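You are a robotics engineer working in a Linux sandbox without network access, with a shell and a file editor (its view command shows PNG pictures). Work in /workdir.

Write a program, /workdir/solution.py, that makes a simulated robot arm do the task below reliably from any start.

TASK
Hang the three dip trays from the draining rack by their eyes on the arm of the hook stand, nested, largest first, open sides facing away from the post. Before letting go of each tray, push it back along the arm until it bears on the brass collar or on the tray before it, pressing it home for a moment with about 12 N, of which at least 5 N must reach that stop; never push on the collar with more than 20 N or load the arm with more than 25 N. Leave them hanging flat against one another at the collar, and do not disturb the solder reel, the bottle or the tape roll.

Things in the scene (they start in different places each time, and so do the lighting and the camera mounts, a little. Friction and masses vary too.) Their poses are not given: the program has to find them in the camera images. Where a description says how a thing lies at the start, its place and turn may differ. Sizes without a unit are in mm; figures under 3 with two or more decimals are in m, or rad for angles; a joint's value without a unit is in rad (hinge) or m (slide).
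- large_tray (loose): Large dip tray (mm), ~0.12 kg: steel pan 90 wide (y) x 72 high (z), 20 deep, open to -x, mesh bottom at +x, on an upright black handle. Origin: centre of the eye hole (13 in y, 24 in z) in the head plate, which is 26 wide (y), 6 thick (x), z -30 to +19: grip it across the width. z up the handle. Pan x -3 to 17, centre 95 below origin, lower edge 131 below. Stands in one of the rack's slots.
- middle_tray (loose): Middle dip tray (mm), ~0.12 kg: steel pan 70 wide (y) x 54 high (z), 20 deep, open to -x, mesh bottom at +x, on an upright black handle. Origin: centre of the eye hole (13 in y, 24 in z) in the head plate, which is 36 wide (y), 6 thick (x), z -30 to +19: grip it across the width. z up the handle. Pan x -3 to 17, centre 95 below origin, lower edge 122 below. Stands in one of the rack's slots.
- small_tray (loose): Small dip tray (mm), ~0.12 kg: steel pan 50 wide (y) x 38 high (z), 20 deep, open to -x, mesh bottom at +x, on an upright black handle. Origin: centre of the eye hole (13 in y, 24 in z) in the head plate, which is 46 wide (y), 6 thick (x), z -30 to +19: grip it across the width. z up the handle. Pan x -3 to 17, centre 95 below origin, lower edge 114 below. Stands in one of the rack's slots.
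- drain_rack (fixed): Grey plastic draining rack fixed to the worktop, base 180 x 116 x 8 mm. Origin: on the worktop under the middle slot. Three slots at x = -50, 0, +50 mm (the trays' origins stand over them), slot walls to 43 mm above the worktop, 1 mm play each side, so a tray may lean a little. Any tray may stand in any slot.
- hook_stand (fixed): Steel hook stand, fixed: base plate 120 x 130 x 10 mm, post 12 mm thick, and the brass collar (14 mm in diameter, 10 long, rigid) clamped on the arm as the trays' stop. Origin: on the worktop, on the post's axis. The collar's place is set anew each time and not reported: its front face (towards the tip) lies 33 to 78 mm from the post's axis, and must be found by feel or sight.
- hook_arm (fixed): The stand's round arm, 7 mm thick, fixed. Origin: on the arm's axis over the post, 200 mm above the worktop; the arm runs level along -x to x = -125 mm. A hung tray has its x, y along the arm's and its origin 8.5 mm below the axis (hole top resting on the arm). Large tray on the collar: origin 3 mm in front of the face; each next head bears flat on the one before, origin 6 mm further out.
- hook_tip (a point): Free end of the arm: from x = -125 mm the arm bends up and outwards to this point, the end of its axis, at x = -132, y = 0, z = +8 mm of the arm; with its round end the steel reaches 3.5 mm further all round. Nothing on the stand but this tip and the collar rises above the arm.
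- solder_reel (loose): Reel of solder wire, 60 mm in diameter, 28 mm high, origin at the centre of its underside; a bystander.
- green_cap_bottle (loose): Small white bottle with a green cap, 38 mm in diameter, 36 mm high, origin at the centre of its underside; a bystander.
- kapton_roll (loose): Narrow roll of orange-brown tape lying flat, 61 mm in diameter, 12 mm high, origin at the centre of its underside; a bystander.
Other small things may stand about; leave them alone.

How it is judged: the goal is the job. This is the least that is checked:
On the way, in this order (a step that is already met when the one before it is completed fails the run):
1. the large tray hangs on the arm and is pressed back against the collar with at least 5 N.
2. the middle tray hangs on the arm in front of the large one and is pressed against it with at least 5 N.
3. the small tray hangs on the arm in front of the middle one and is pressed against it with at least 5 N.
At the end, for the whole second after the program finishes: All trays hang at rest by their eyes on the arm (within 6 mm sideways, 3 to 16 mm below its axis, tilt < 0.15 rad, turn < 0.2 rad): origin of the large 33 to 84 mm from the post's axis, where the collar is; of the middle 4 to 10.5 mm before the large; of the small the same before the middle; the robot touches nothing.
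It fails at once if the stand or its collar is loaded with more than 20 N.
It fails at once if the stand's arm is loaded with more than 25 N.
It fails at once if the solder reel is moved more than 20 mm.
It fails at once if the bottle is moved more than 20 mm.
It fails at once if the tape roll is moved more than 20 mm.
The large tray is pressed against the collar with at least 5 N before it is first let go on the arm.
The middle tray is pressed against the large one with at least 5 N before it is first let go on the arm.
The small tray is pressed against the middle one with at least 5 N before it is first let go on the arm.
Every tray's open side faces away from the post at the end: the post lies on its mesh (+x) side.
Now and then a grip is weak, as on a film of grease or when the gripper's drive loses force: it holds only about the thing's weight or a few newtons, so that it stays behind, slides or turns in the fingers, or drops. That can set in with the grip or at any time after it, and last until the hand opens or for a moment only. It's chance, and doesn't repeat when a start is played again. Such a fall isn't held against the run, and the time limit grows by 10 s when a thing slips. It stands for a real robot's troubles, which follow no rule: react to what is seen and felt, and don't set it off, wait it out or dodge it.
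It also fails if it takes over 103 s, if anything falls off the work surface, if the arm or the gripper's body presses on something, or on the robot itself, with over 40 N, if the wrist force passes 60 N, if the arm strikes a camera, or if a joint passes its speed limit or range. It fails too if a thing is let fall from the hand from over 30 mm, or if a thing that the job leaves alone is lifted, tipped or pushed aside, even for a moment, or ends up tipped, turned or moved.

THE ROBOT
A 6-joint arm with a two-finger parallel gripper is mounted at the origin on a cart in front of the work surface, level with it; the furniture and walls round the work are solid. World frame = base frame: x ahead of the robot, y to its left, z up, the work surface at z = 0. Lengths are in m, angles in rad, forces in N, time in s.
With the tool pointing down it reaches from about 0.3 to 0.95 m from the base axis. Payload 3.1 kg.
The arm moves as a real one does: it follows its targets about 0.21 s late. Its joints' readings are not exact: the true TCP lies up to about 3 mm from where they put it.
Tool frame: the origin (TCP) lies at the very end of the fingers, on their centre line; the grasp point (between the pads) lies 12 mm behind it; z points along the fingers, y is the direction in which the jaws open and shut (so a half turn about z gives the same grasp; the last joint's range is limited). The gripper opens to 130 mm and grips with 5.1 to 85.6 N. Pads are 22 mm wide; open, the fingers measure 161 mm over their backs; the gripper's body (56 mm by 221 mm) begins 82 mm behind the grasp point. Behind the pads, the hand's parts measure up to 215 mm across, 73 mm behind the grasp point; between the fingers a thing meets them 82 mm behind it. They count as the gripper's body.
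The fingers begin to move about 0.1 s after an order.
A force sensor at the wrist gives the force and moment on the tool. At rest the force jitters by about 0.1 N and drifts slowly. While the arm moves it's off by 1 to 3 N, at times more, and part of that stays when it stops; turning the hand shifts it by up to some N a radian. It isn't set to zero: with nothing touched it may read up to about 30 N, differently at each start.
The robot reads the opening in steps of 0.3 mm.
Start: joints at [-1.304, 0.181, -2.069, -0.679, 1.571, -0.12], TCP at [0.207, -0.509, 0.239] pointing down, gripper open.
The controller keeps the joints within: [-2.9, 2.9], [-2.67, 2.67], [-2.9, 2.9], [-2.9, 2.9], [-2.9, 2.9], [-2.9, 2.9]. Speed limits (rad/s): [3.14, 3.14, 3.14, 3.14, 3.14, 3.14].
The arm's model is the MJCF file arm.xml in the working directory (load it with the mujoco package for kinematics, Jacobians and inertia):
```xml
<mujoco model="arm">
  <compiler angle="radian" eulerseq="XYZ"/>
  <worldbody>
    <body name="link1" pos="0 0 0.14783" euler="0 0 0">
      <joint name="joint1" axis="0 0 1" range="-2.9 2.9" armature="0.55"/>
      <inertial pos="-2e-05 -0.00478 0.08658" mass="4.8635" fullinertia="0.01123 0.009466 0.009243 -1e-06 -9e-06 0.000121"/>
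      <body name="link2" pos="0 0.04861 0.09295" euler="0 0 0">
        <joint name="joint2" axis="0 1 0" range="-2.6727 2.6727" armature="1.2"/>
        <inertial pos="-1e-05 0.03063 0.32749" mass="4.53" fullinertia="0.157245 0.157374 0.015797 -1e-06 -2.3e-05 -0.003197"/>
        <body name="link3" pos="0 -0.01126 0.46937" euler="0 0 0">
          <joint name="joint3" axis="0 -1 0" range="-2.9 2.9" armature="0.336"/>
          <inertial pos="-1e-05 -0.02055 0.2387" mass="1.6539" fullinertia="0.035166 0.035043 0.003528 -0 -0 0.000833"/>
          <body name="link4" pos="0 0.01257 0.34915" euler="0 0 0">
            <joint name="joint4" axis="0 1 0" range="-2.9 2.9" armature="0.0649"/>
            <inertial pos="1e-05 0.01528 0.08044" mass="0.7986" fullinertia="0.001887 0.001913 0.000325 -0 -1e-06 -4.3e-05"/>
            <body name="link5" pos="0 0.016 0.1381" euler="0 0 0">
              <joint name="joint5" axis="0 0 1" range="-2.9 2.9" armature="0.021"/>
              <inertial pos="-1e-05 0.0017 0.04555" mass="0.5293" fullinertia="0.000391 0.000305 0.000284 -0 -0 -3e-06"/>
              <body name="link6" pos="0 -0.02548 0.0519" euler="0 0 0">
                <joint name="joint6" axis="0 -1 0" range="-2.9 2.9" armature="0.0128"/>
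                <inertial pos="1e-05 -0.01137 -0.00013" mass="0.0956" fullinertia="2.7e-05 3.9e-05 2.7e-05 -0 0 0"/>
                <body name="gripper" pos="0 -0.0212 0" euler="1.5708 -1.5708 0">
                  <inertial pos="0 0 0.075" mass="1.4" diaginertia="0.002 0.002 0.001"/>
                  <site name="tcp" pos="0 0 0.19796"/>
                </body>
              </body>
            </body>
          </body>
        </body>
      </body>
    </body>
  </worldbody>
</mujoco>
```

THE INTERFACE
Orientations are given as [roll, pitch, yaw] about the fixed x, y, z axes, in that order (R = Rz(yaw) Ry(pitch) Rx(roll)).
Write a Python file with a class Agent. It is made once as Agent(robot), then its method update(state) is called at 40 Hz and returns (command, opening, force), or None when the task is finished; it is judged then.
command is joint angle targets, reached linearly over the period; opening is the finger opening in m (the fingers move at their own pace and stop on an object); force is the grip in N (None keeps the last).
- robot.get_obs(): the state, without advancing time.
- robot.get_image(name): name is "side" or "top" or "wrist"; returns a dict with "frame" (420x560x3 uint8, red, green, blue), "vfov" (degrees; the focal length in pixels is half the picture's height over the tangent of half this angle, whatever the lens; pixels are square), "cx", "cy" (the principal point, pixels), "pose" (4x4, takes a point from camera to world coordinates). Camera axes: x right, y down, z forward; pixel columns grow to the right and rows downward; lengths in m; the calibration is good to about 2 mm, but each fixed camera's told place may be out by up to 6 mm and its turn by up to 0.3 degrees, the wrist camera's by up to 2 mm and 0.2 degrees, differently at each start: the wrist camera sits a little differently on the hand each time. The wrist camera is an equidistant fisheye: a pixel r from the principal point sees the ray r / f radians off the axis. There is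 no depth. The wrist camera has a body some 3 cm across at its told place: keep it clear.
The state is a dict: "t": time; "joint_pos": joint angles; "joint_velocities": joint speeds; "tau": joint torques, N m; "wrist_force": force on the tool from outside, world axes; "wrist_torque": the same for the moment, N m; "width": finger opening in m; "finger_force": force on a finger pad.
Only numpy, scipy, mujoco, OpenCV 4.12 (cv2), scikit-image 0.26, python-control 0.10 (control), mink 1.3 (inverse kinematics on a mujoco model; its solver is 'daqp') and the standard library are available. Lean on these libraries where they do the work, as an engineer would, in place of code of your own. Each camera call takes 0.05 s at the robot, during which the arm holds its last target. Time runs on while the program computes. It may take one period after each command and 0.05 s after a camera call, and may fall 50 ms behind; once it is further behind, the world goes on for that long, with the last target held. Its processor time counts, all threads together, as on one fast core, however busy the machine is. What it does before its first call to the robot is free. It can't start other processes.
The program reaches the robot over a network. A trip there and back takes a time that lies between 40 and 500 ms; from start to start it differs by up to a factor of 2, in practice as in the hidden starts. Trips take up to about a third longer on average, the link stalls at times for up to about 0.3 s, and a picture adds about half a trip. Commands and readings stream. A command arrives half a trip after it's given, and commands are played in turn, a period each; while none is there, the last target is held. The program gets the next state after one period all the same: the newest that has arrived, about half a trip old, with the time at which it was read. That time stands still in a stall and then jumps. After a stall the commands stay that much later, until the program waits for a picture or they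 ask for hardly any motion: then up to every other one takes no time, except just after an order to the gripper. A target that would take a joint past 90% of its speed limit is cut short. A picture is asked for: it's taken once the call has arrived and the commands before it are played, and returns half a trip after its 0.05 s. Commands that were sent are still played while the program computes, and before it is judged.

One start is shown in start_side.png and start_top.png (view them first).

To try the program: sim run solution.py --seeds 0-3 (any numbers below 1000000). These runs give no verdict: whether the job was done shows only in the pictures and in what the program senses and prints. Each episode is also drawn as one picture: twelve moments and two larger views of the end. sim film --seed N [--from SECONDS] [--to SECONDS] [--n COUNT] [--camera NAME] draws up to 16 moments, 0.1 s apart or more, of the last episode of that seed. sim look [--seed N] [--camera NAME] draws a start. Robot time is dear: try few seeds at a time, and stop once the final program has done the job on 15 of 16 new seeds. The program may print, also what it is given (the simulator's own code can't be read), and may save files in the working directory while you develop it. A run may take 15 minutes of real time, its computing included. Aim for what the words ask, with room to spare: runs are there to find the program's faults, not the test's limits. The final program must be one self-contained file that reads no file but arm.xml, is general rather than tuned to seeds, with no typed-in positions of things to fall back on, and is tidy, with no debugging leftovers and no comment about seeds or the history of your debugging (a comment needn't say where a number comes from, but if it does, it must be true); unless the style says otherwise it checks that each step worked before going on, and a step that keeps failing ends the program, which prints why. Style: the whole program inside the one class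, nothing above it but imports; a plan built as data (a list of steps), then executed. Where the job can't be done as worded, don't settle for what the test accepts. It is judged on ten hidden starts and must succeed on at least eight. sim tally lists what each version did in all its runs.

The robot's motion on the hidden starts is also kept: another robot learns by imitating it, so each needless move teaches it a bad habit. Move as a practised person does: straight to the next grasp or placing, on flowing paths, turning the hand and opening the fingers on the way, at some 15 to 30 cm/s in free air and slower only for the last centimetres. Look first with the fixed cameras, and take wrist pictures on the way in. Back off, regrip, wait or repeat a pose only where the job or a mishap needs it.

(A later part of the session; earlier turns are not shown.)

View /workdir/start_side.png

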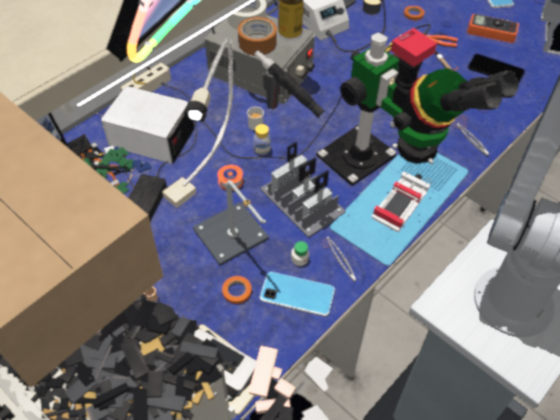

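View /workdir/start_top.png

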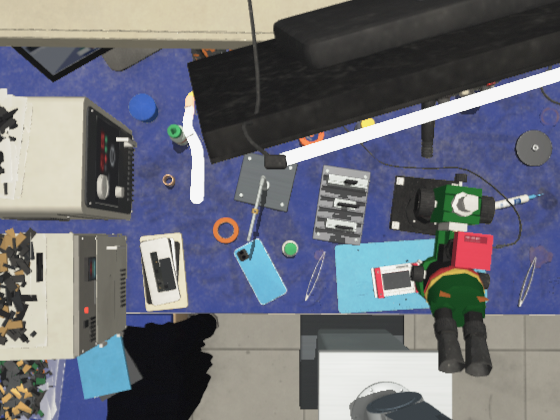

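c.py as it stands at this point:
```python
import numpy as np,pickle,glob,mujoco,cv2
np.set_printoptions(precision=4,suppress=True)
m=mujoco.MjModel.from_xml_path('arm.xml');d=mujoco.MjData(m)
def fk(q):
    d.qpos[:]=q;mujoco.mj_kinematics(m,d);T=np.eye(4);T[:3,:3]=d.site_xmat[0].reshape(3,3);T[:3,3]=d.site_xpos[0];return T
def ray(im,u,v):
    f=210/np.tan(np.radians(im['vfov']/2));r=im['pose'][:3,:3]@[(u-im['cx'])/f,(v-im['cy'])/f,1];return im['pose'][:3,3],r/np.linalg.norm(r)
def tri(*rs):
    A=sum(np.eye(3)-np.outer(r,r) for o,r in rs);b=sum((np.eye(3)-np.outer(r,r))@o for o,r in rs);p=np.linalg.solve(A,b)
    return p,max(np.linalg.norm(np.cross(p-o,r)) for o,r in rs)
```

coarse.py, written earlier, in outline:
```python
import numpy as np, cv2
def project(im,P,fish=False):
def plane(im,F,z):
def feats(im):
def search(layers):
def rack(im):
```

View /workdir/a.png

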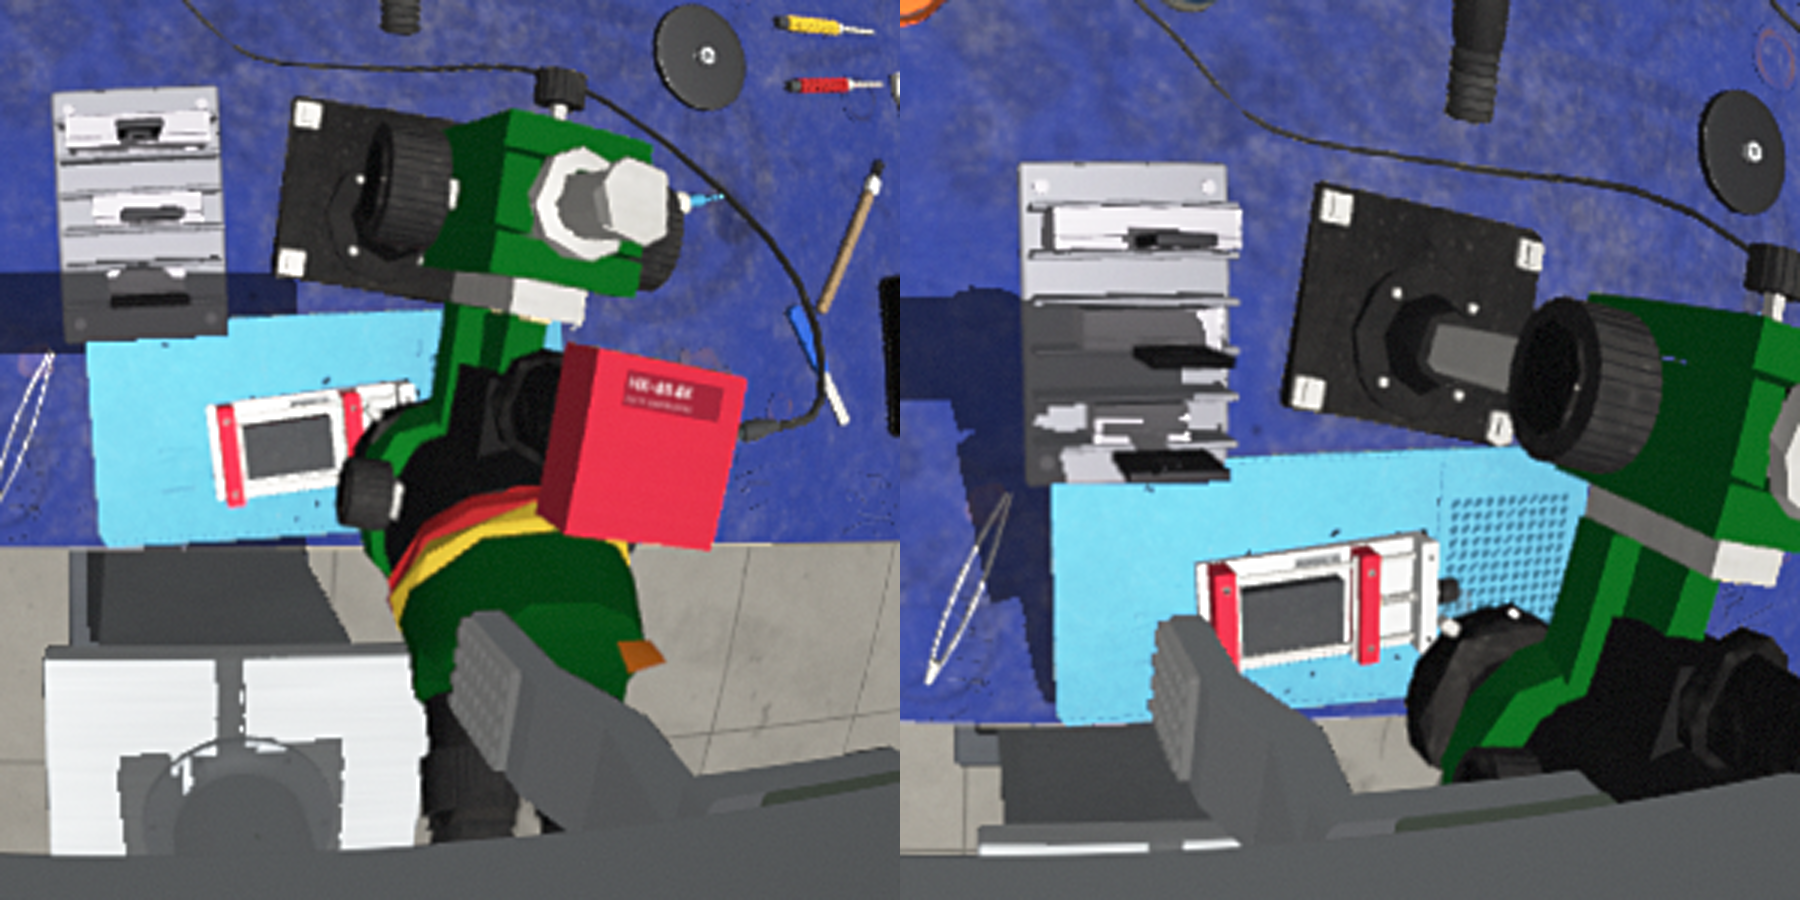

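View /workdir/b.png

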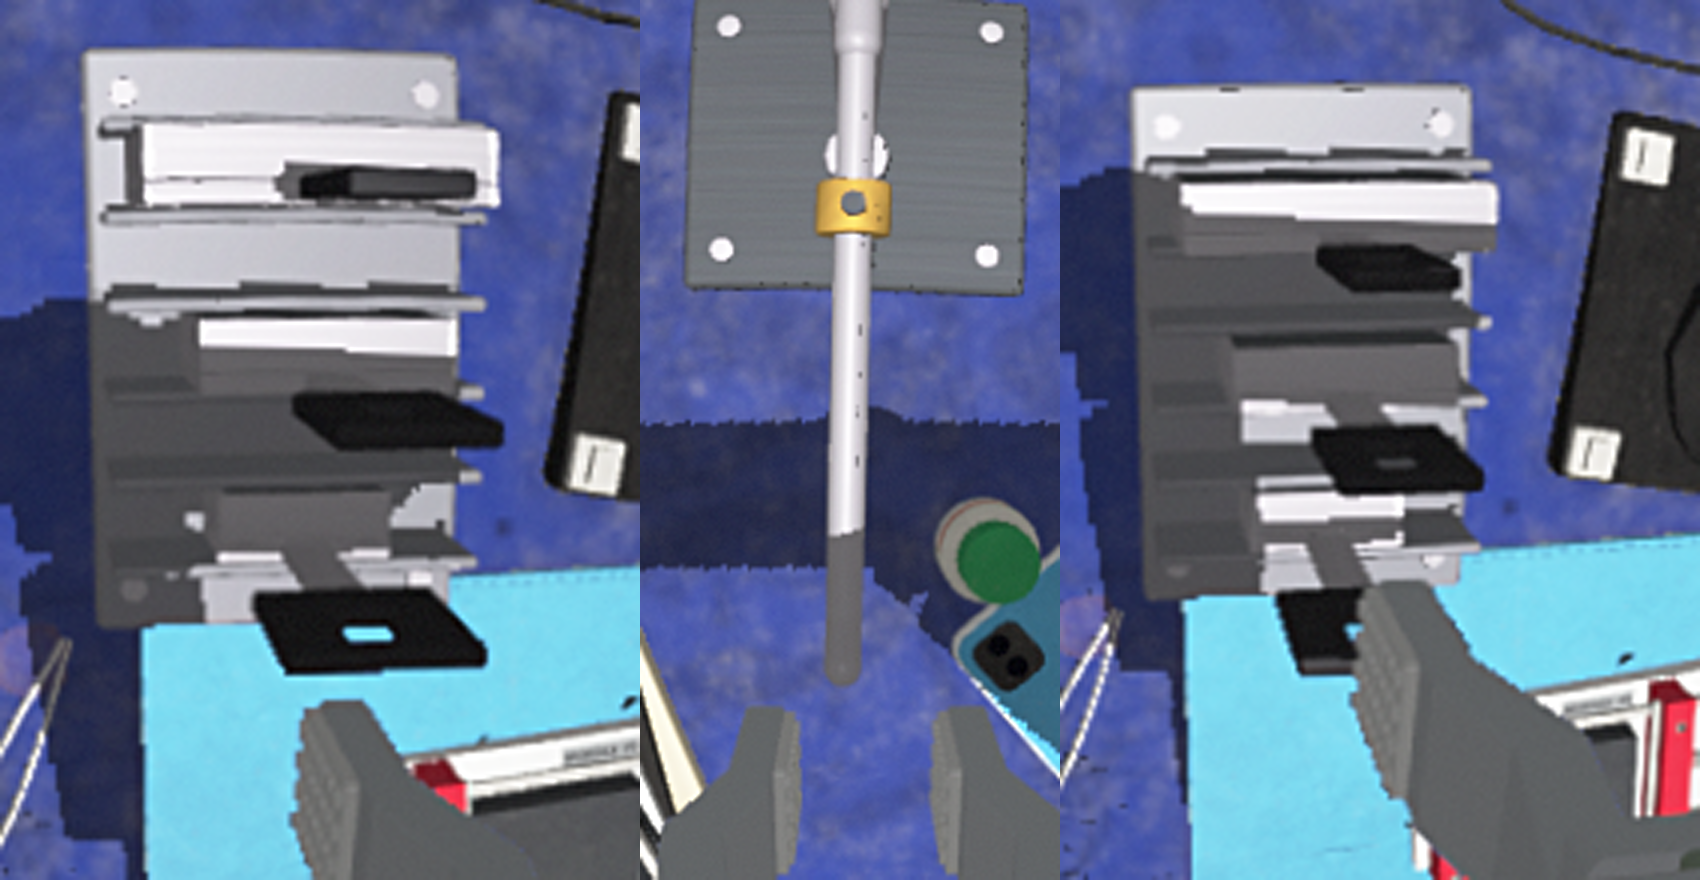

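```bash
cd /workdir; cat >> c.py <<'E'
def fray(im,u,v):
    f=210/np.tan(np.radians(im['vfov']/2));a=np.array([u-im['cx'],v-im['cy']])/f;t=np.linalg.norm(a)
    return im['pose'][:3,3],im['pose'][:3,:3]@np.r_[a/t*np.sin(t),np.cos(t)]
E
python - <<'E'
from c import *
log,ims=pickle.load(open('data/e1.pkl','rb'))
A=lambda u,v:fray(ims[1],u/3+240-.33,v/3+30-.33);B=lambda u,v:fray(ims[3],(u-900)/3+260-.33,v/3+30-.33)
print('knob c',tri(A(372,190),B(1552,382),fray(ims[4],1088-560,655-420)))
print('far',tri(A(383,122),B(1567,298)),'near',tri(A(375,255),B(1545,460)))
print('plate',tri(A(308,114),B(1336,206)))
for u,v in((338,495),):
  o,r=A(u,v);print([o+r*(z-o[2])/r[2] for z in (.27,.29)])
import matplotlib;matplotlib.use('Agg');import matplotlib.pyplot as P
t=np.array([l['t'] for l in log]);x=np.array([l['x'][:3] for l in log]);p=np.array([fk(l['joint_pos'])[:3,3] for l in log]);F=np.array([l['wrist_force'] for l in log])
f,a=P.subplots(4,figsize=(16,12));a[0].plot(t,x,t,p);a[1].plot(t,F-F[0]);a[2].plot(t,[[l['width'],l['w']] for l in log]);a[3].plot(t,[l['wrist_torque']-log[0]['wrist_torque'] for l in log]);P.savefig('a.png')
E
```

View /workdir/a.png

```text
knob c (array([ 0.4911, -0.0187,  0.2665]), np.float64(0.007098366202606657))
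far (array([ 0.518 , -0.0229,  0.2615]), np.float64(0.0005727884221402358)) near (array([ 0.4601, -0.0218,  0.2561]), np.float64(0.0028983150554082143))
plate (array([ 0.5561, -0.0348,  0.0133]), np.float64(0.0002684244910262621))
[array([ 0.3483, -0.0026,  0.27  ]), array([0.3535, 0.0019, 0.29  ])]
```

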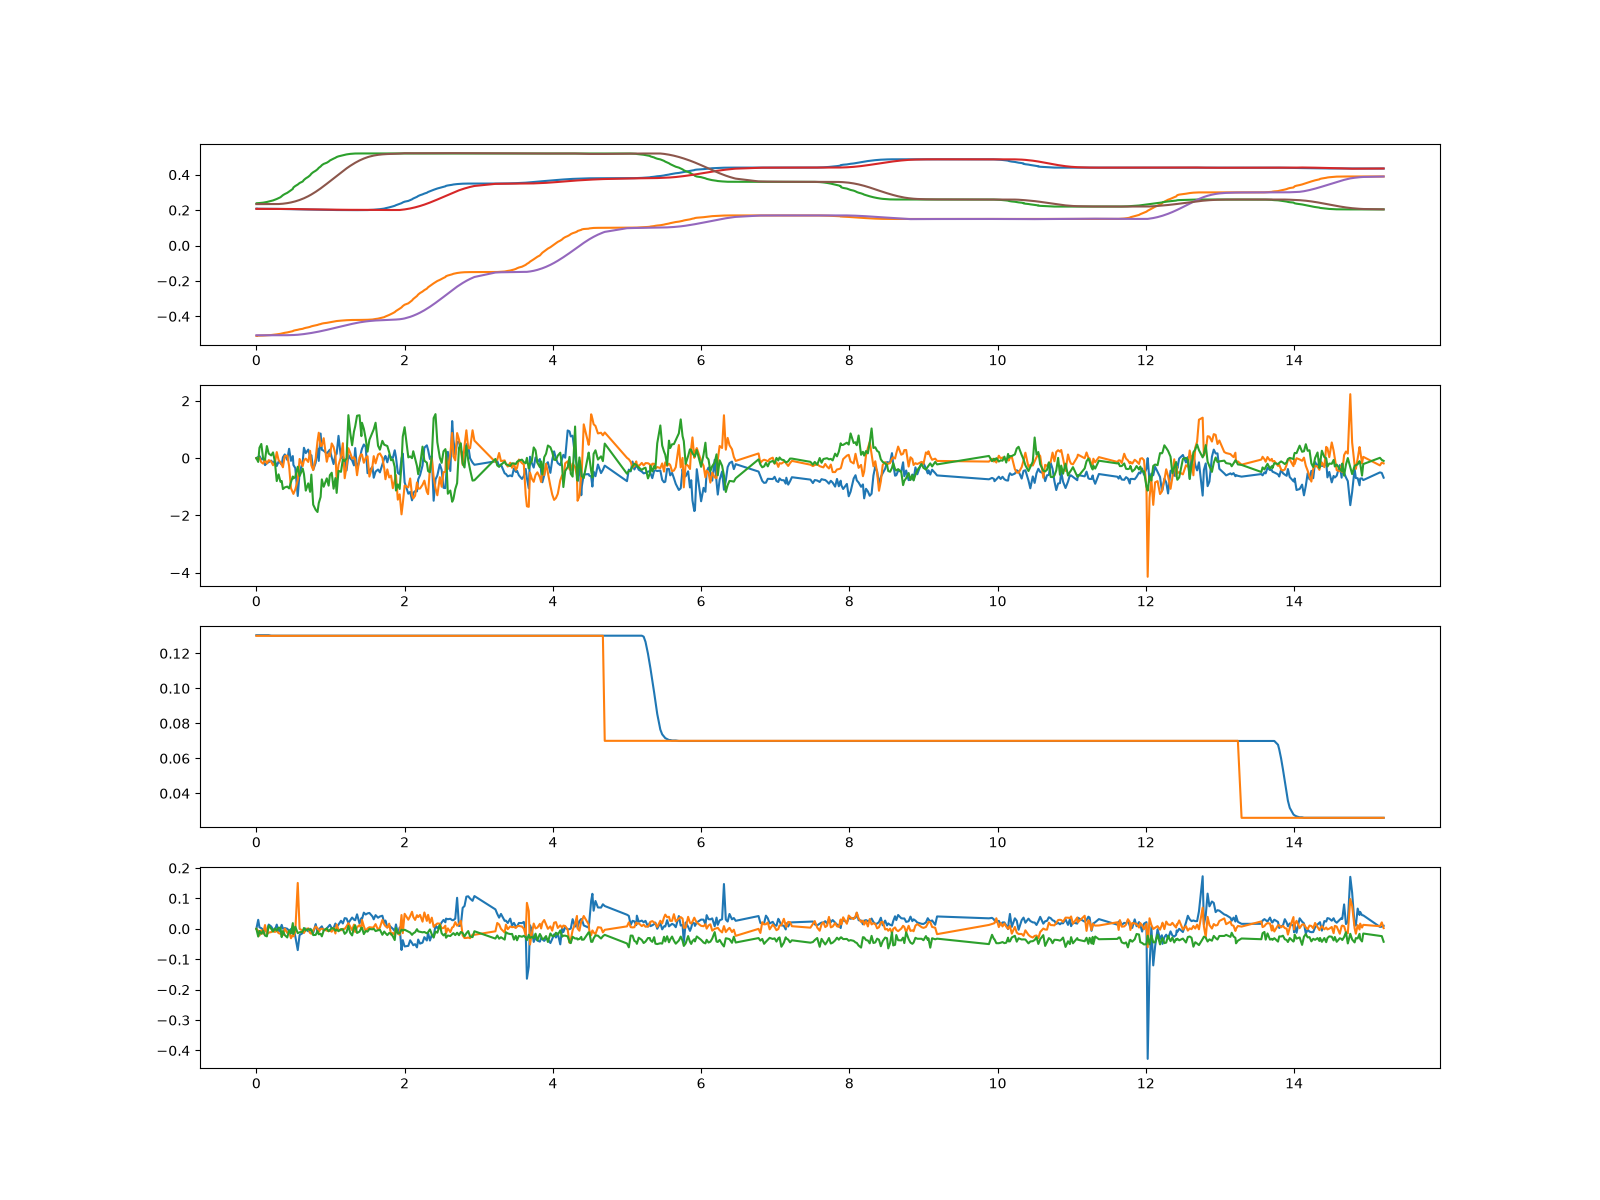

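```bash
cd /workdir; cat ex.py - > e2.py <<'E'
class Agent(Base):
    name='e2'
    def run(s):
        s.w=.07
        yield from s.go([.2,-.42,.52,-1.1,0],1.2)
        yield from s.go([.35,-.15,.52,-.5,0],1.2)
        yield from s.go([.42,.15,.50,0,0],1.2)
        yield from s.go([.487,.16,.175,0.05,0],1.6)
        yield from s.wait(.6);s.pic();s.pic('top');s.pic('side')
        f0=s.st['wrist_force'].copy();t0=s.st['tau'].copy()
        k=0
        while s.x[1]>.076:
            s.x[1]-=.012/40;s.q=s.ik(s.x);yield
            k+=1
            df=s.st['wrist_force']-f0;dt=s.st['tau']-t0;p=s.fk(s.st['joint_pos'])[0]
            if k%12==0:print(p.round(4),round(s.x[1]-p[1],4),df.round(1),dt.round(1))
            if np.linalg.norm(df)>5 or abs(s.x[1]-p[1])>.007:
                print('stop',p,df,dt);s.x[1]=p[1]+.002;s.q=s.ik(s.x);break
        yield from s.wait(.5);s.pic();s.pic('top');s.pic('side')
E
sim run e2.py --seeds 3
python - <<'E'
from c import *
log,ims=pickle.load(open('data/e2.pkl','rb'))
W=[i['frame'][...,::-1] for i in ims]
cv2.imwrite('a.png',np.vstack([np.hstack(W[i*3:i*3+3]) for i in range(2)]))
E
```

View /workdir/a.png

```text
seed 3: ran (15.18 s)
  peaks (forces smoothed over 0.04 s; joint_speed as a share of its limit): {'wrist_N': 16.47, 'joint_speed': 0.39}
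  printed:
    [0.4868 0.16   0.1749] -0.0036 [0.  0.1 0.1] [-2.5 -1.5 -0.1 -0.1  0.1  0. ]
    [0.4864 0.1582 0.1742] -0.0054 [-0.1 -0.1  0.1] [-2.7 -9.1 -0.1 -0.1  0.1  0.1]
    [0.4868 0.1543 0.1745] -0.0051 [-0.5 -0.1 -0.3] [ -2.7 -10.1  -0.1  -0.   -0.    0. ]
    [0.487  0.1502 0.175 ] -0.0046 [-0.3 -0.2 -0.1] [-2.7 -9.9 -0.1  0.  -0.1  0. ]
    [0.487  0.1472 0.175 ] -0.0052 [-0.3 -0.1 -0. ] [-2.7 -9.9 -0.1 -0.  -0.2  0.1]
    [0.487  0.1432 0.175 ] -0.0048 [-0.3 -0.1 -0.2] [-2.7 -9.8 -0.1 -0.  -0.2  0.1]
    [0.487  0.1396 0.175 ] -0.0048 [-0.2 -0.  -0.5] [-2.6 -9.8 -0.1 -0.1 -0.3  0. ]
    [0.487 0.136 0.175] -0.0048 [-0.5  0.  -0.5] [-2.7 -9.6 -0.1  0.  -0.3  0. ]
    [0.487  0.1323 0.175 ] -0.0047 [-0.3  0.  -0.1] [-2.7 -9.6 -0.1  0.  -0.5  0.1]
    [0.487  0.1288 0.175 ] -0.0048 [-0.5 -0.1 -0.1] [-2.6 -9.6 -0.2  0.  -0.5  0.1]
    [0.487  0.1252 0.175 ] -0.0048 [-0.2  0.   0.1] [-2.7 -9.5 -0.1  0.  -0.5 -0. ]
    [0.487  0.1216 0.175 ] -0.0048 [-0.2  0.3 -0.2] [-2.6 -9.4 -0.2 -0.  -0.5  0. ]
    [0.487  0.1182 0.175 ] -0.005 [-0.5 -0.2 -0.3] [-2.7 -9.4 -0.2 -0.  -0.6  0. ]
    [0.487  0.1144 0.175 ] -0.0048 [-0.4 -0.1 -0.4] [-2.7 -9.3 -0.1 -0.  -0.5  0. ]
    [0.487  0.1107 0.175 ] -0.0047 [-0.2 -0.  -0.2] [-2.7 -9.3 -0.2  0.  -0.4  0. ]
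    [0.487  0.1072 0.175 ] -0.0048 [-0.5 -0.1 -0.4] [-2.7 -9.2 -0.2 -0.  -0.4 -0. ]
    [0.487  0.1036 0.175 ] -0.0048 [-0.6  0.2 -0.3] [-2.7 -9.1 -0.2 -0.1 -0.4  0. ]
    [0.487  0.1001 0.175 ] -0.0049 [-0.3 -0.  -0.6] [-2.8 -9.1 -0.1 -0.  -0.3  0.1]
    [0.487  0.0964 0.175 ] -0.0048 [-0.2 -0.1 -0.4] [-2.7 -9.  -0.2 -0.  -0.3  0. ]
    [0.487  0.0932 0.175 ] -0.0052 [-0.3 -0.1 -0.3] [-2.8 -9.  -0.1 -0.  -0.3  0. ]
    stop [0.4869638  0.09263004 0.17512053] [ 0.25407032  6.65898752 -0.28831192] [-6.31073119 -9.05666965 -0.53684386  0.1781684  -0.783921    0.03720554]
seed 3 drawn, picture: /workdir/pics/film_18_3.png
1 run
```

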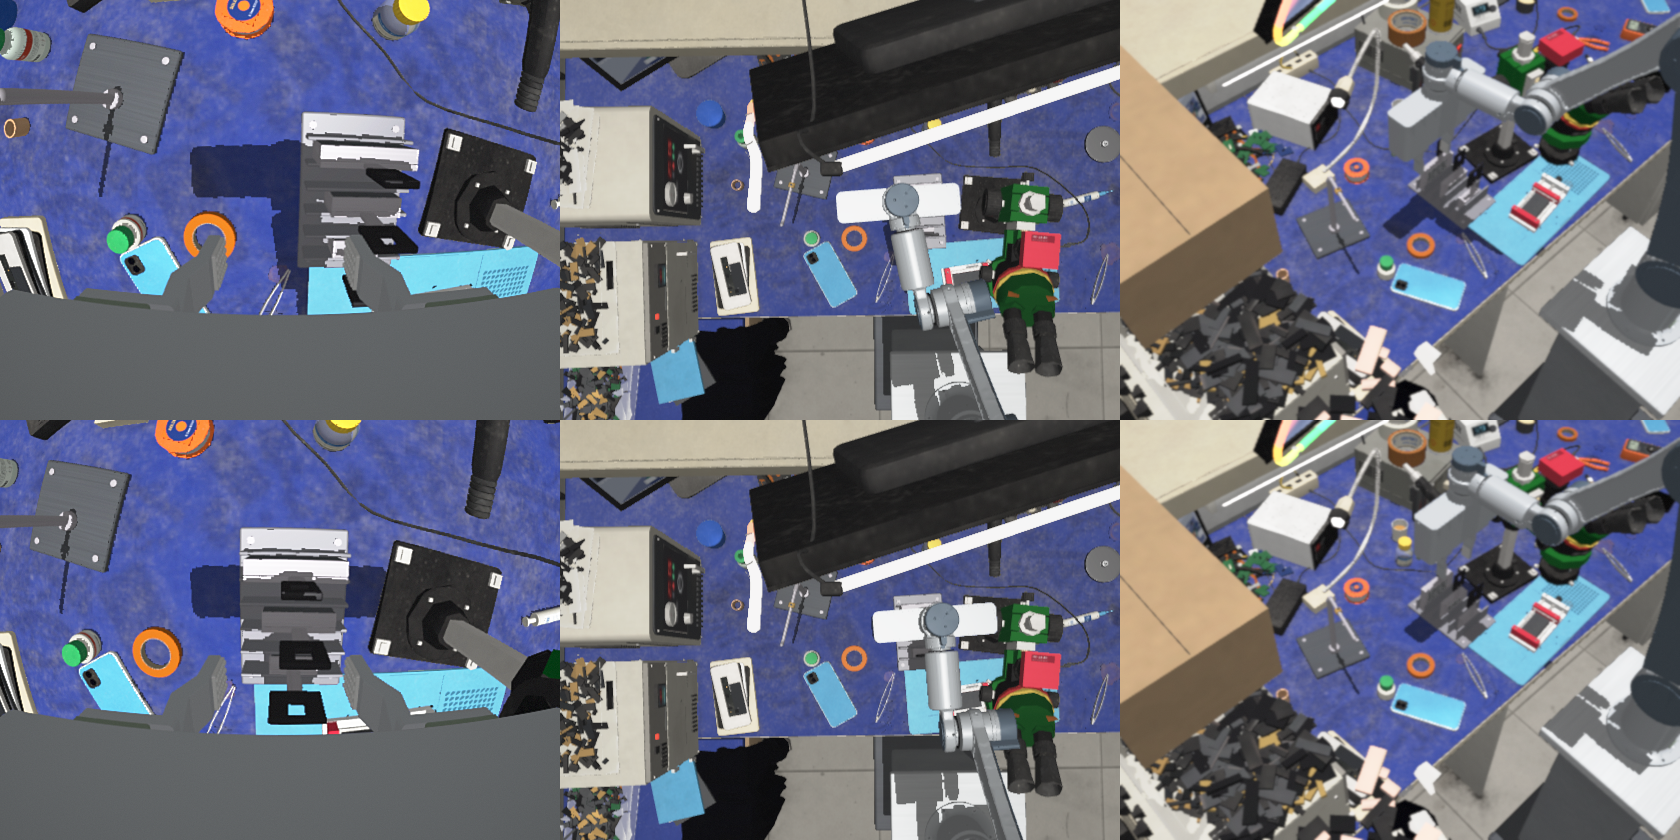

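```bash
cd /workdir; python - <<'E'
from c import *
from coarse import project
log,ims=pickle.load(open('data/e2.pkl','rb'))
fk(ims[4]['st']['joint_pos']);print(d.xpos)
out=[]
for im,(x0,y0) in((ims[4],(330,180)),(ims[5],(330,0))):
    I=cv2.resize(im['frame'][y0:y0+220,x0:x0+220,::-1],None,fx=4,fy=4,interpolation=cv2.INTER_CUBIC)
    ax=d.xmat[4].reshape(3,3)[:,1]
    for k in np.arange(-.14,.061,.02):
        u=(project(im,d.xpos[4]+k*ax)-(x0,y0)+.375)*4;cv2.circle(I,tuple(u.astype(int)),4 if abs(k)>.001 else 8,(0,0,255),-1)
    for k in np.arange(-.06,.061,.02):
        u=(project(im,d.xpos[4]-.06*ax+[k,0,0])-(x0,y0)+.375)*4;cv2.circle(I,tuple(u.astype(int)),3,(0,255,255),-1)
    out.append(I)
cv2.imwrite('a.png',np.hstack(out))
log,ims=pickle.load(open('data/e1.pkl','rb'))
cv2.imwrite('b.png',np.hstack([cv2.resize(ims[0]['frame'][60:320,100:360,::-1],None,fx=3.5,fy=3.5,interpolation=cv2.INTER_CUBIC),cv2.resize(ims[1]['frame'][60:320,300:560,::-1],None,fx=3.5,fy=3.5,interpolation=cv2.INTER_CUBIC)]))
E
```

View /workdir/a.png

View /workdir/b.png

```text
[[ 0.      0.      0.    ]
 [ 0.      0.      0.1478]
 [-0.0028  0.0485  0.2408]
 [ 0.0919  0.0428  0.7006]
 [ 0.298   0.0673  0.4196]
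 [ 0.435   0.0913  0.4198]
 [ 0.4868  0.0944  0.3943]
 [ 0.4868  0.0944  0.3731]]
```

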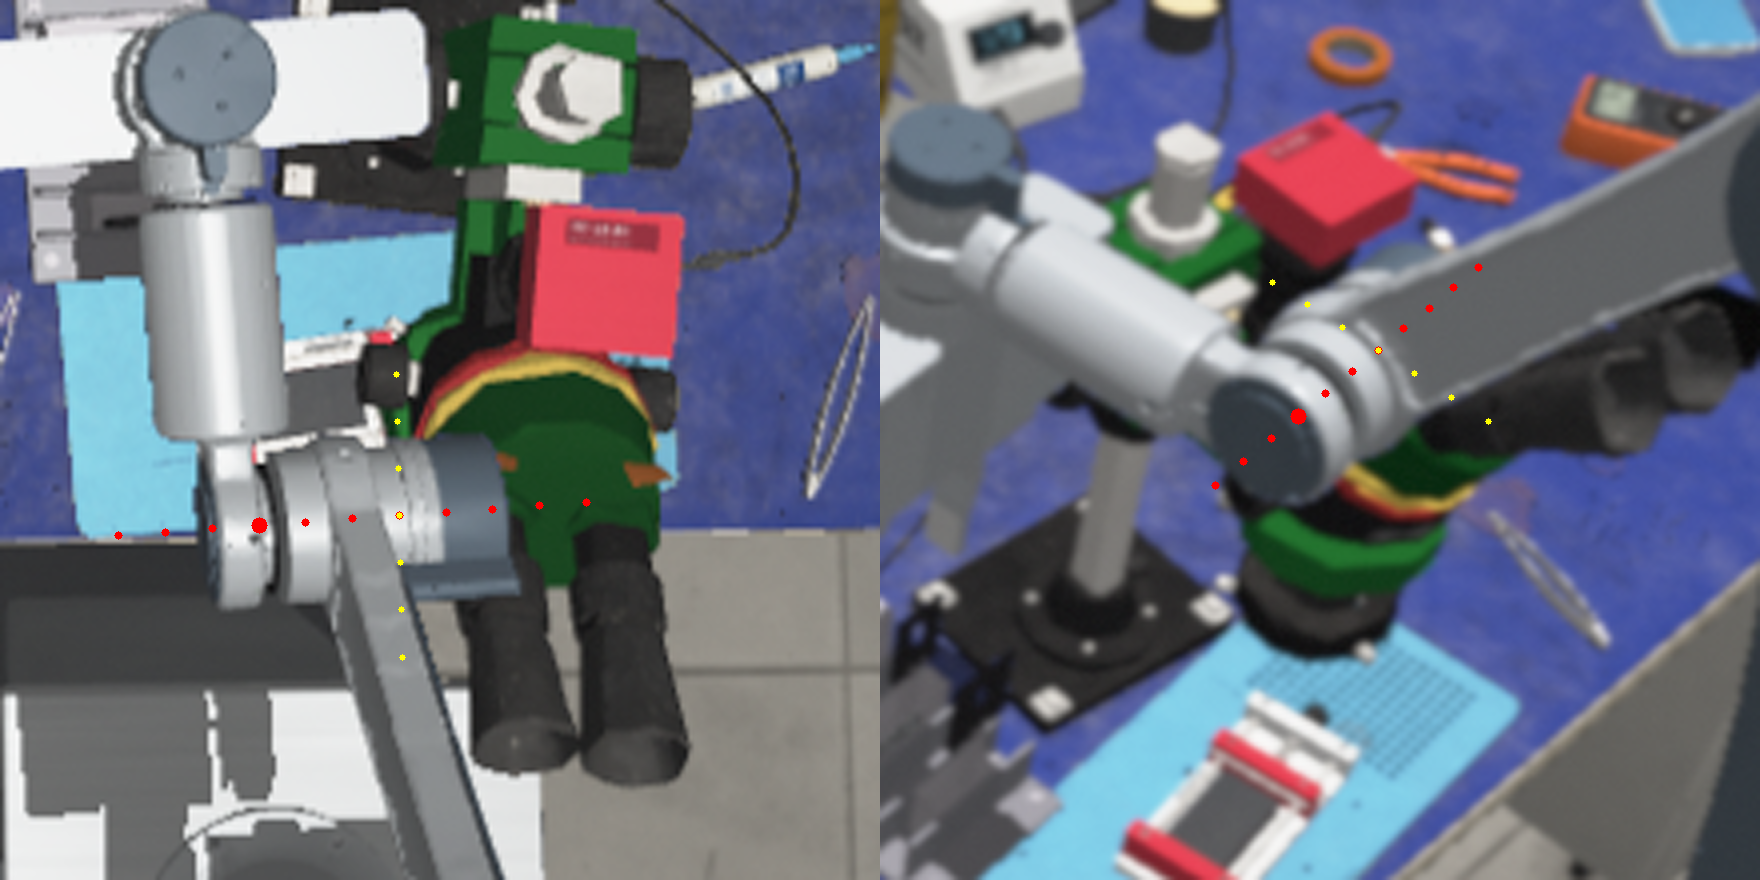

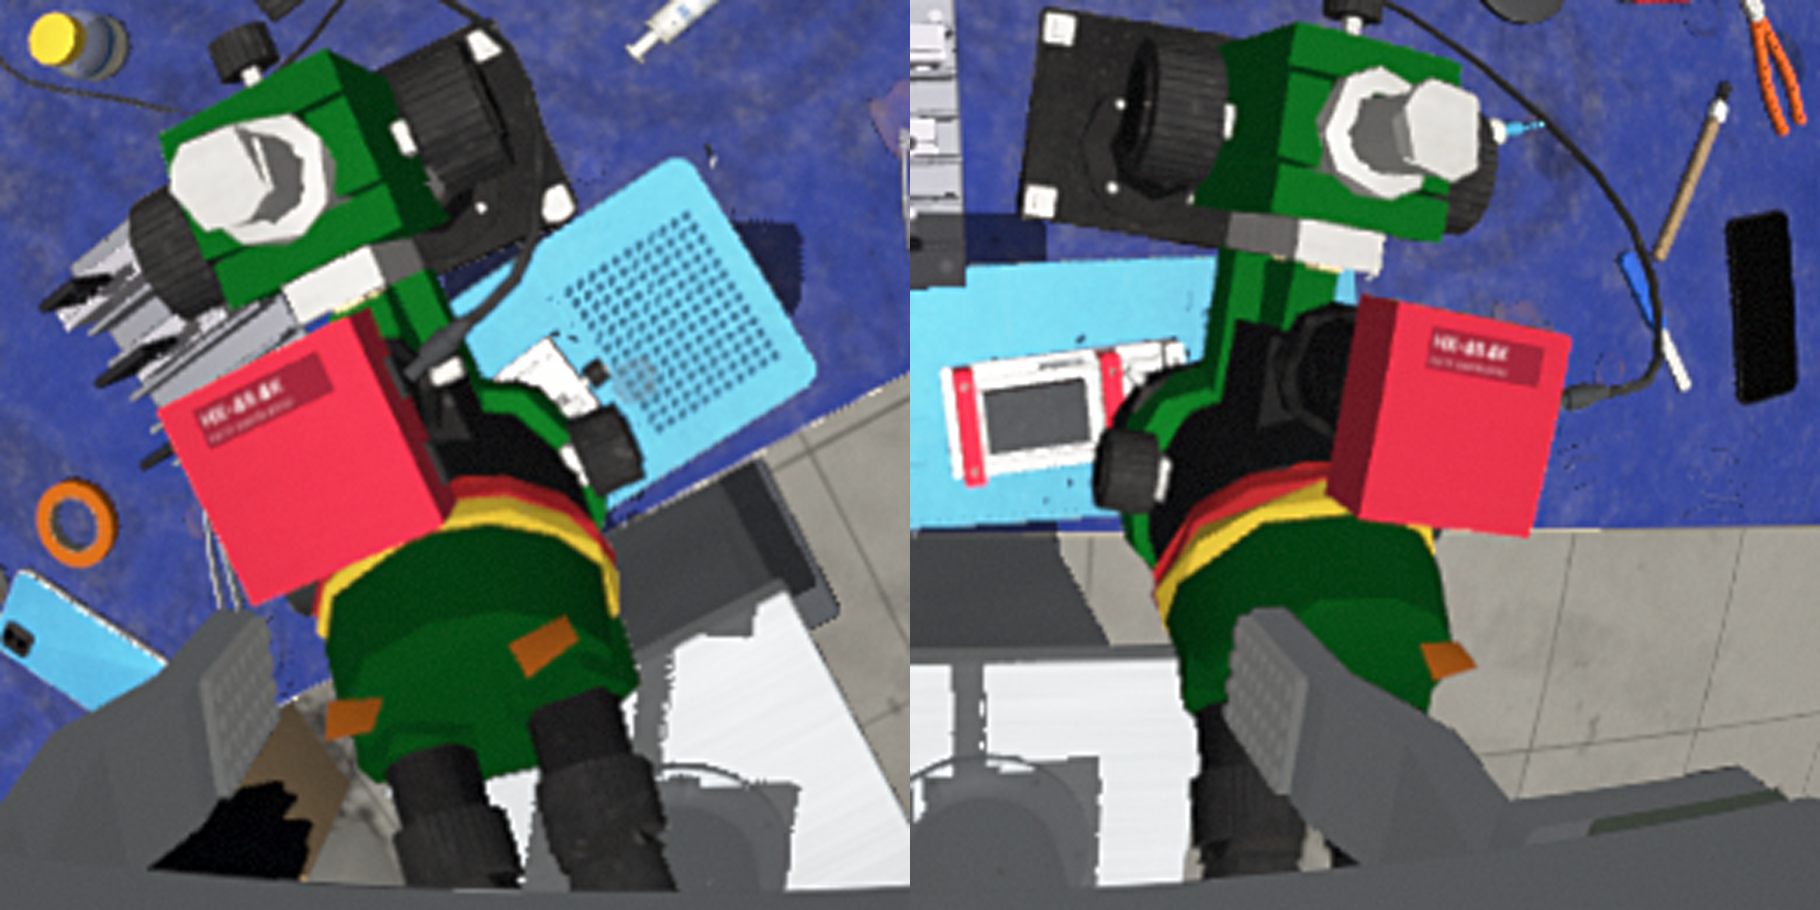

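```bash
cd /workdir; python - <<'E'
from c import *
from coarse import project
for s in range(12):
    D=pickle.load(open(f'data/s{s}.pkl','rb'));rs=[]
    for n in('top','side'):
        g=D[n]['frame'].astype(int);mk=((g[...,0]>110)&(g[...,0]>2.2*g[...,1])&(g[...,2]>g[...,1])).astype(np.uint8)
        k,l,st,c=cv2.connectedComponentsWithStats(mk);i=1+st[1:,4].argmax();rs.append(ray(D[n],*c[i]))
    print(s,tri(*rs)[0])
log,ims=pickle.load(open('data/e1.pkl','rb'));log,im2=pickle.load(open('data/e2.pkl','rb'))
A=lambda u,v:fray(ims[0],u/3.5+100-.36,v/3.5+60-.36);B=lambda u,v:fray(ims[1],(u-910)/3.5+300-.36,v/3.5+60-.36)
T=lambda u,v:ray(im2[4],u/4+330-.375,v/4+180-.375);S=lambda u,v:ray(im2[5],(u-880)/4+330-.375,v/4-.375)
print('tagR',tri(A(543,647),B(1448,660)),tri(A(543,647),T(648,473)))
print('red corners',tri(A(160,408),B(1397,302)),tri(A(253,604),B(1362,518)),tri(T(540,206),S(1238,160)))
print('eyeLbase',tri(A(435,752),B(1240,705)))
print('eyeL',tri(T(520,745),S(1700,400)),'R',tri(T(632,758),S(1735,345)))
print('ringL',tri(A(318,615),B(1157,595)))
print('knob2',tri(B(1098,470),T(362,372)))
E
```

```text
0 [ 0.4005 -0.0848  0.3848]
1 [ 0.3941 -0.0751  0.4055]
2 [ 0.4046 -0.079   0.3924]
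3 [ 0.3986 -0.0843  0.4034]
4 [ 0.392  -0.0737  0.4052]
5 [ 0.3946 -0.0746  0.4137]
6 [ 0.3984 -0.0814  0.4008]
7 [ 0.3992 -0.0787  0.4091]
8 [ 0.3938 -0.0807  0.4096]
9 [ 0.4044 -0.0831  0.3908]
10 [ 0.3975 -0.0753  0.3959]
11 [ 0.3953 -0.0696  0.4144]
tagR (array([ 0.3127, -0.106 ,  0.3812]), np.float64(0.0012728877722521412)) (array([ 0.3158, -0.1086,  0.3889]), np.float64(0.0006299128904068146))
red corners (array([ 0.4332, -0.0566,  0.4104]), np.float64(0.0015664721120677507)) (array([ 0.3731, -0.0495,  0.4134]), np.float64(0.0015395156766563453)) (array([ 0.4333, -0.0571,  0.4129]), np.float64(0.0005772681165776353))
eyeLbase (array([ 0.2865, -0.0426,  0.3503]), np.float64(0.0019378155946882252))
eyeL (array([ 0.1937, -0.0475,  0.4309]), np.float64(0.014617758664663368)) R (array([ 0.1957, -0.088 ,  0.4373]), np.float64(0.007018258163443341))
ringL (array([ 0.332 , -0.0183,  0.324 ]), np.float64(0.014725276477979169))
knob2 (array([ 0.3548, -0.0018,  0.2911]), np.float64(0.002535874892673963))
```

```bash
cd /workdir; cat > lean.py <<'E'
import numpy as np,mujoco
from scipy.spatial.transform import Rotation as Ro
sp=mujoco.MjSpec.from_file('arm.xml');G=mujoco.mjtGeom
def add(b,n,t,**k): sp.body(b).add_geom(name=n,type=t,**k)
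add('gripper','hand',G.mjGEOM_BOX,pos=[0,0,.068],size=[.028,.1105,.045])
add('link4','hous',G.mjGEOM_CYLINDER,fromto=[0,.025,0,0,-.108,0],size=[.038,0,0])
add('world','knob',G.mjGEOM_CYLINDER,fromto=[.49,-.018,.262,.49,-.12,.262],size=[.033,0,0])
add('world','red',G.mjGEOM_BOX,pos=[.403,-.082,.3],size=[.033,.034,.115])
add('world','dome',G.mjGEOM_SPHERE,pos=[.325,-.066,.33],size=[.06,0,0])
add('world','knob2',G.mjGEOM_CYLINDER,fromto=[.354,0,.285,.354,-.1,.285],size=[.018,0,0])
add('world','eye',G.mjGEOM_CAPSULE,fromto=[.285,-.043,.365,.2,-.038,.425],size=[.022,0,0])
m=sp.compile();d=mujoco.MjData(m)
def ik(p,Rt):
    q=np.array([0.1,.2,-2.2,-.8,1.57,0]);J=np.zeros((6,6))
    for _ in range(12):
        d.qpos[:]=q;mujoco.mj_kinematics(m,d);mujoco.mj_comPos(m,d);mujoco.mj_jacSite(m,d,J[:3],J[3:],0)
        q=q+np.linalg.solve(J,np.r_[p-d.site_xpos[0],Ro.from_matrix(Rt@d.site_xmat[0].reshape(3,3).T).as_rotvec()])
    return q
def clear(x,y,yaw,phi,th,z0=.126):
    R=Ro.from_euler('ZXY',[yaw,-phi,th]).as_matrix()@np.diag([1,-1,-1]);best=(1,)
    for dz in (0,.02,.04,.06,.08):
        ik(np.array([x,y,0.008])+Ro.from_euler('z',yaw).apply([0,(z0-.008)*np.sin(phi),(z0-.008)*np.cos(phi)+.035*np.sin(phi)+dz]),R)
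        for a in('hand','hous'):
            for b in('knob','red','dome','knob2','eye'):
                best=min(best,(mujoco.mj_geomDistance(m,d,m.geom(a).id,m.geom(b).id,.2,None),a,b))
    return best
for th in(-.2,0,.15,.3):
  print('pitch',th)
  for y in(.065,.08,.10,.12,.14,.16):
    row=[]
    for x in(.435,.46,.49,.52,.55,.59):
        for phi in np.arange(0,.5,.02):
            c=clear(x,y,0,phi,th)
            if c[0]>.012:break
        row.append('%.2f %s-%-5s'%(phi,c[1],c[2]))
    print(y,*row)
E
python lean.py
```

```text
pitch -0.2
0.065 0.34 hous-eye   0.30 hous-eye   0.28 hous-eye   0.30 hous-knob2 0.32 hous-knob2 0.34 hous-knob2
0.08 0.28 hous-eye   0.26 hous-eye   0.24 hous-eye   0.24 hous-dome  0.28 hous-knob2 0.28 hous-knob2
0.1 0.22 hous-eye   0.24 hous-eye   0.18 hous-eye   0.20 hous-dome  0.22 hous-knob2 0.22 hous-knob2
0.12 0.18 hous-eye   0.16 hous-eye   0.12 hous-eye   0.14 hous-dome  0.16 hous-knob2 0.16 hous-knob2
0.14 0.12 hous-eye   0.10 hous-eye   0.06 hous-eye   0.10 hous-knob2 0.10 hous-knob2 0.10 hous-knob2
0.16 0.06 hous-eye   0.04 hous-eye   0.02 hous-eye   0.02 hous-knob2 0.04 hous-knob2 0.06 hous-knob2
pitch 0
0.065 0.30 hous-eye   0.28 hous-dome  0.30 hous-dome  0.28 hous-dome  0.26 hous-dome  0.16 hous-dome 
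0.08 0.26 hous-eye   0.24 hous-dome  0.24 hous-dome  0.24 hous-dome  0.22 hous-dome  0.12 hous-dome 
0.1 0.20 hous-eye   0.18 hous-dome  0.20 hous-dome  0.18 hous-dome  0.16 hous-dome  0.06 hous-dome 
0.12 0.14 hous-eye   0.12 hous-dome  0.14 hous-dome  0.14 hous-dome  0.10 hous-dome  0.02 hous-dome 
0.14 0.08 hous-eye   0.06 hous-dome  0.08 hous-dome  0.08 hous-dome  0.06 hous-dome  0.00 hous-dome 
0.16 0.04 hous-eye   0.02 hous-dome  0.04 hous-dome  0.02 hous-dome  0.00 hous-dome  0.00 hous-dome 
pitch 0.15
0.065 0.26 hous-dome  0.26 hous-dome  0.24 hous-dome  0.20 hand-knob  0.12 hand-knob  0.10 hous-red  
0.08 0.20 hous-eye   0.22 hous-dome  0.20 hous-dome  0.14 hous-dome  0.06 hand-knob  0.06 hous-red  
0.1 0.16 hous-dome  0.16 hous-dome  0.14 hous-dome  0.10 hous-dome  0.02 hous-red   0.02 hous-red  
0.12 0.12 hous-dome  0.10 hous-dome  0.08 hous-dome  0.04 hous-dome  0.00 hous-dome  0.00 hous-red  
0.14 0.04 hous-dome  0.06 hous-dome  0.04 hous-dome  0.00 hous-dome  0.00 hous-dome  0.00 hous-red  
0.16 0.00 hous-dome  0.00 hous-dome  0.00 hous-dome  0.00 hous-dome  0.00 hous-dome  0.00 hous-red  
pitch 0.3
0.065 0.22 hand-knob  0.20 hand-knob  0.20 hand-knob  0.20 hand-knob  0.10 hous-red   0.08 hous-red  
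0.08 0.16 hous-dome  0.14 hand-knob  0.14 hand-knob  0.12 hand-knob  0.06 hous-red   0.04 hous-red  
0.1 0.10 hous-dome  0.06 hous-dome  0.04 hand-knob  0.04 hand-knob  0.00 hous-red   0.00 hous-red  
0.12 0.04 hous-dome  0.02 hous-dome  0.00 hous-dome  0.00 hous-red   0.00 hous-red   0.00 hous-red  
0.14 0.00 hous-dome  0.00 hous-dome  0.00 hous-dome  0.00 hous-red   0.00 hous-red   0.00 hous-red  
0.16 0.00 hous-dome  0.00 hous-dome  0.00 hous-dome  0.00 hous-red   0.00 hous-red   0.00 hous-red
```

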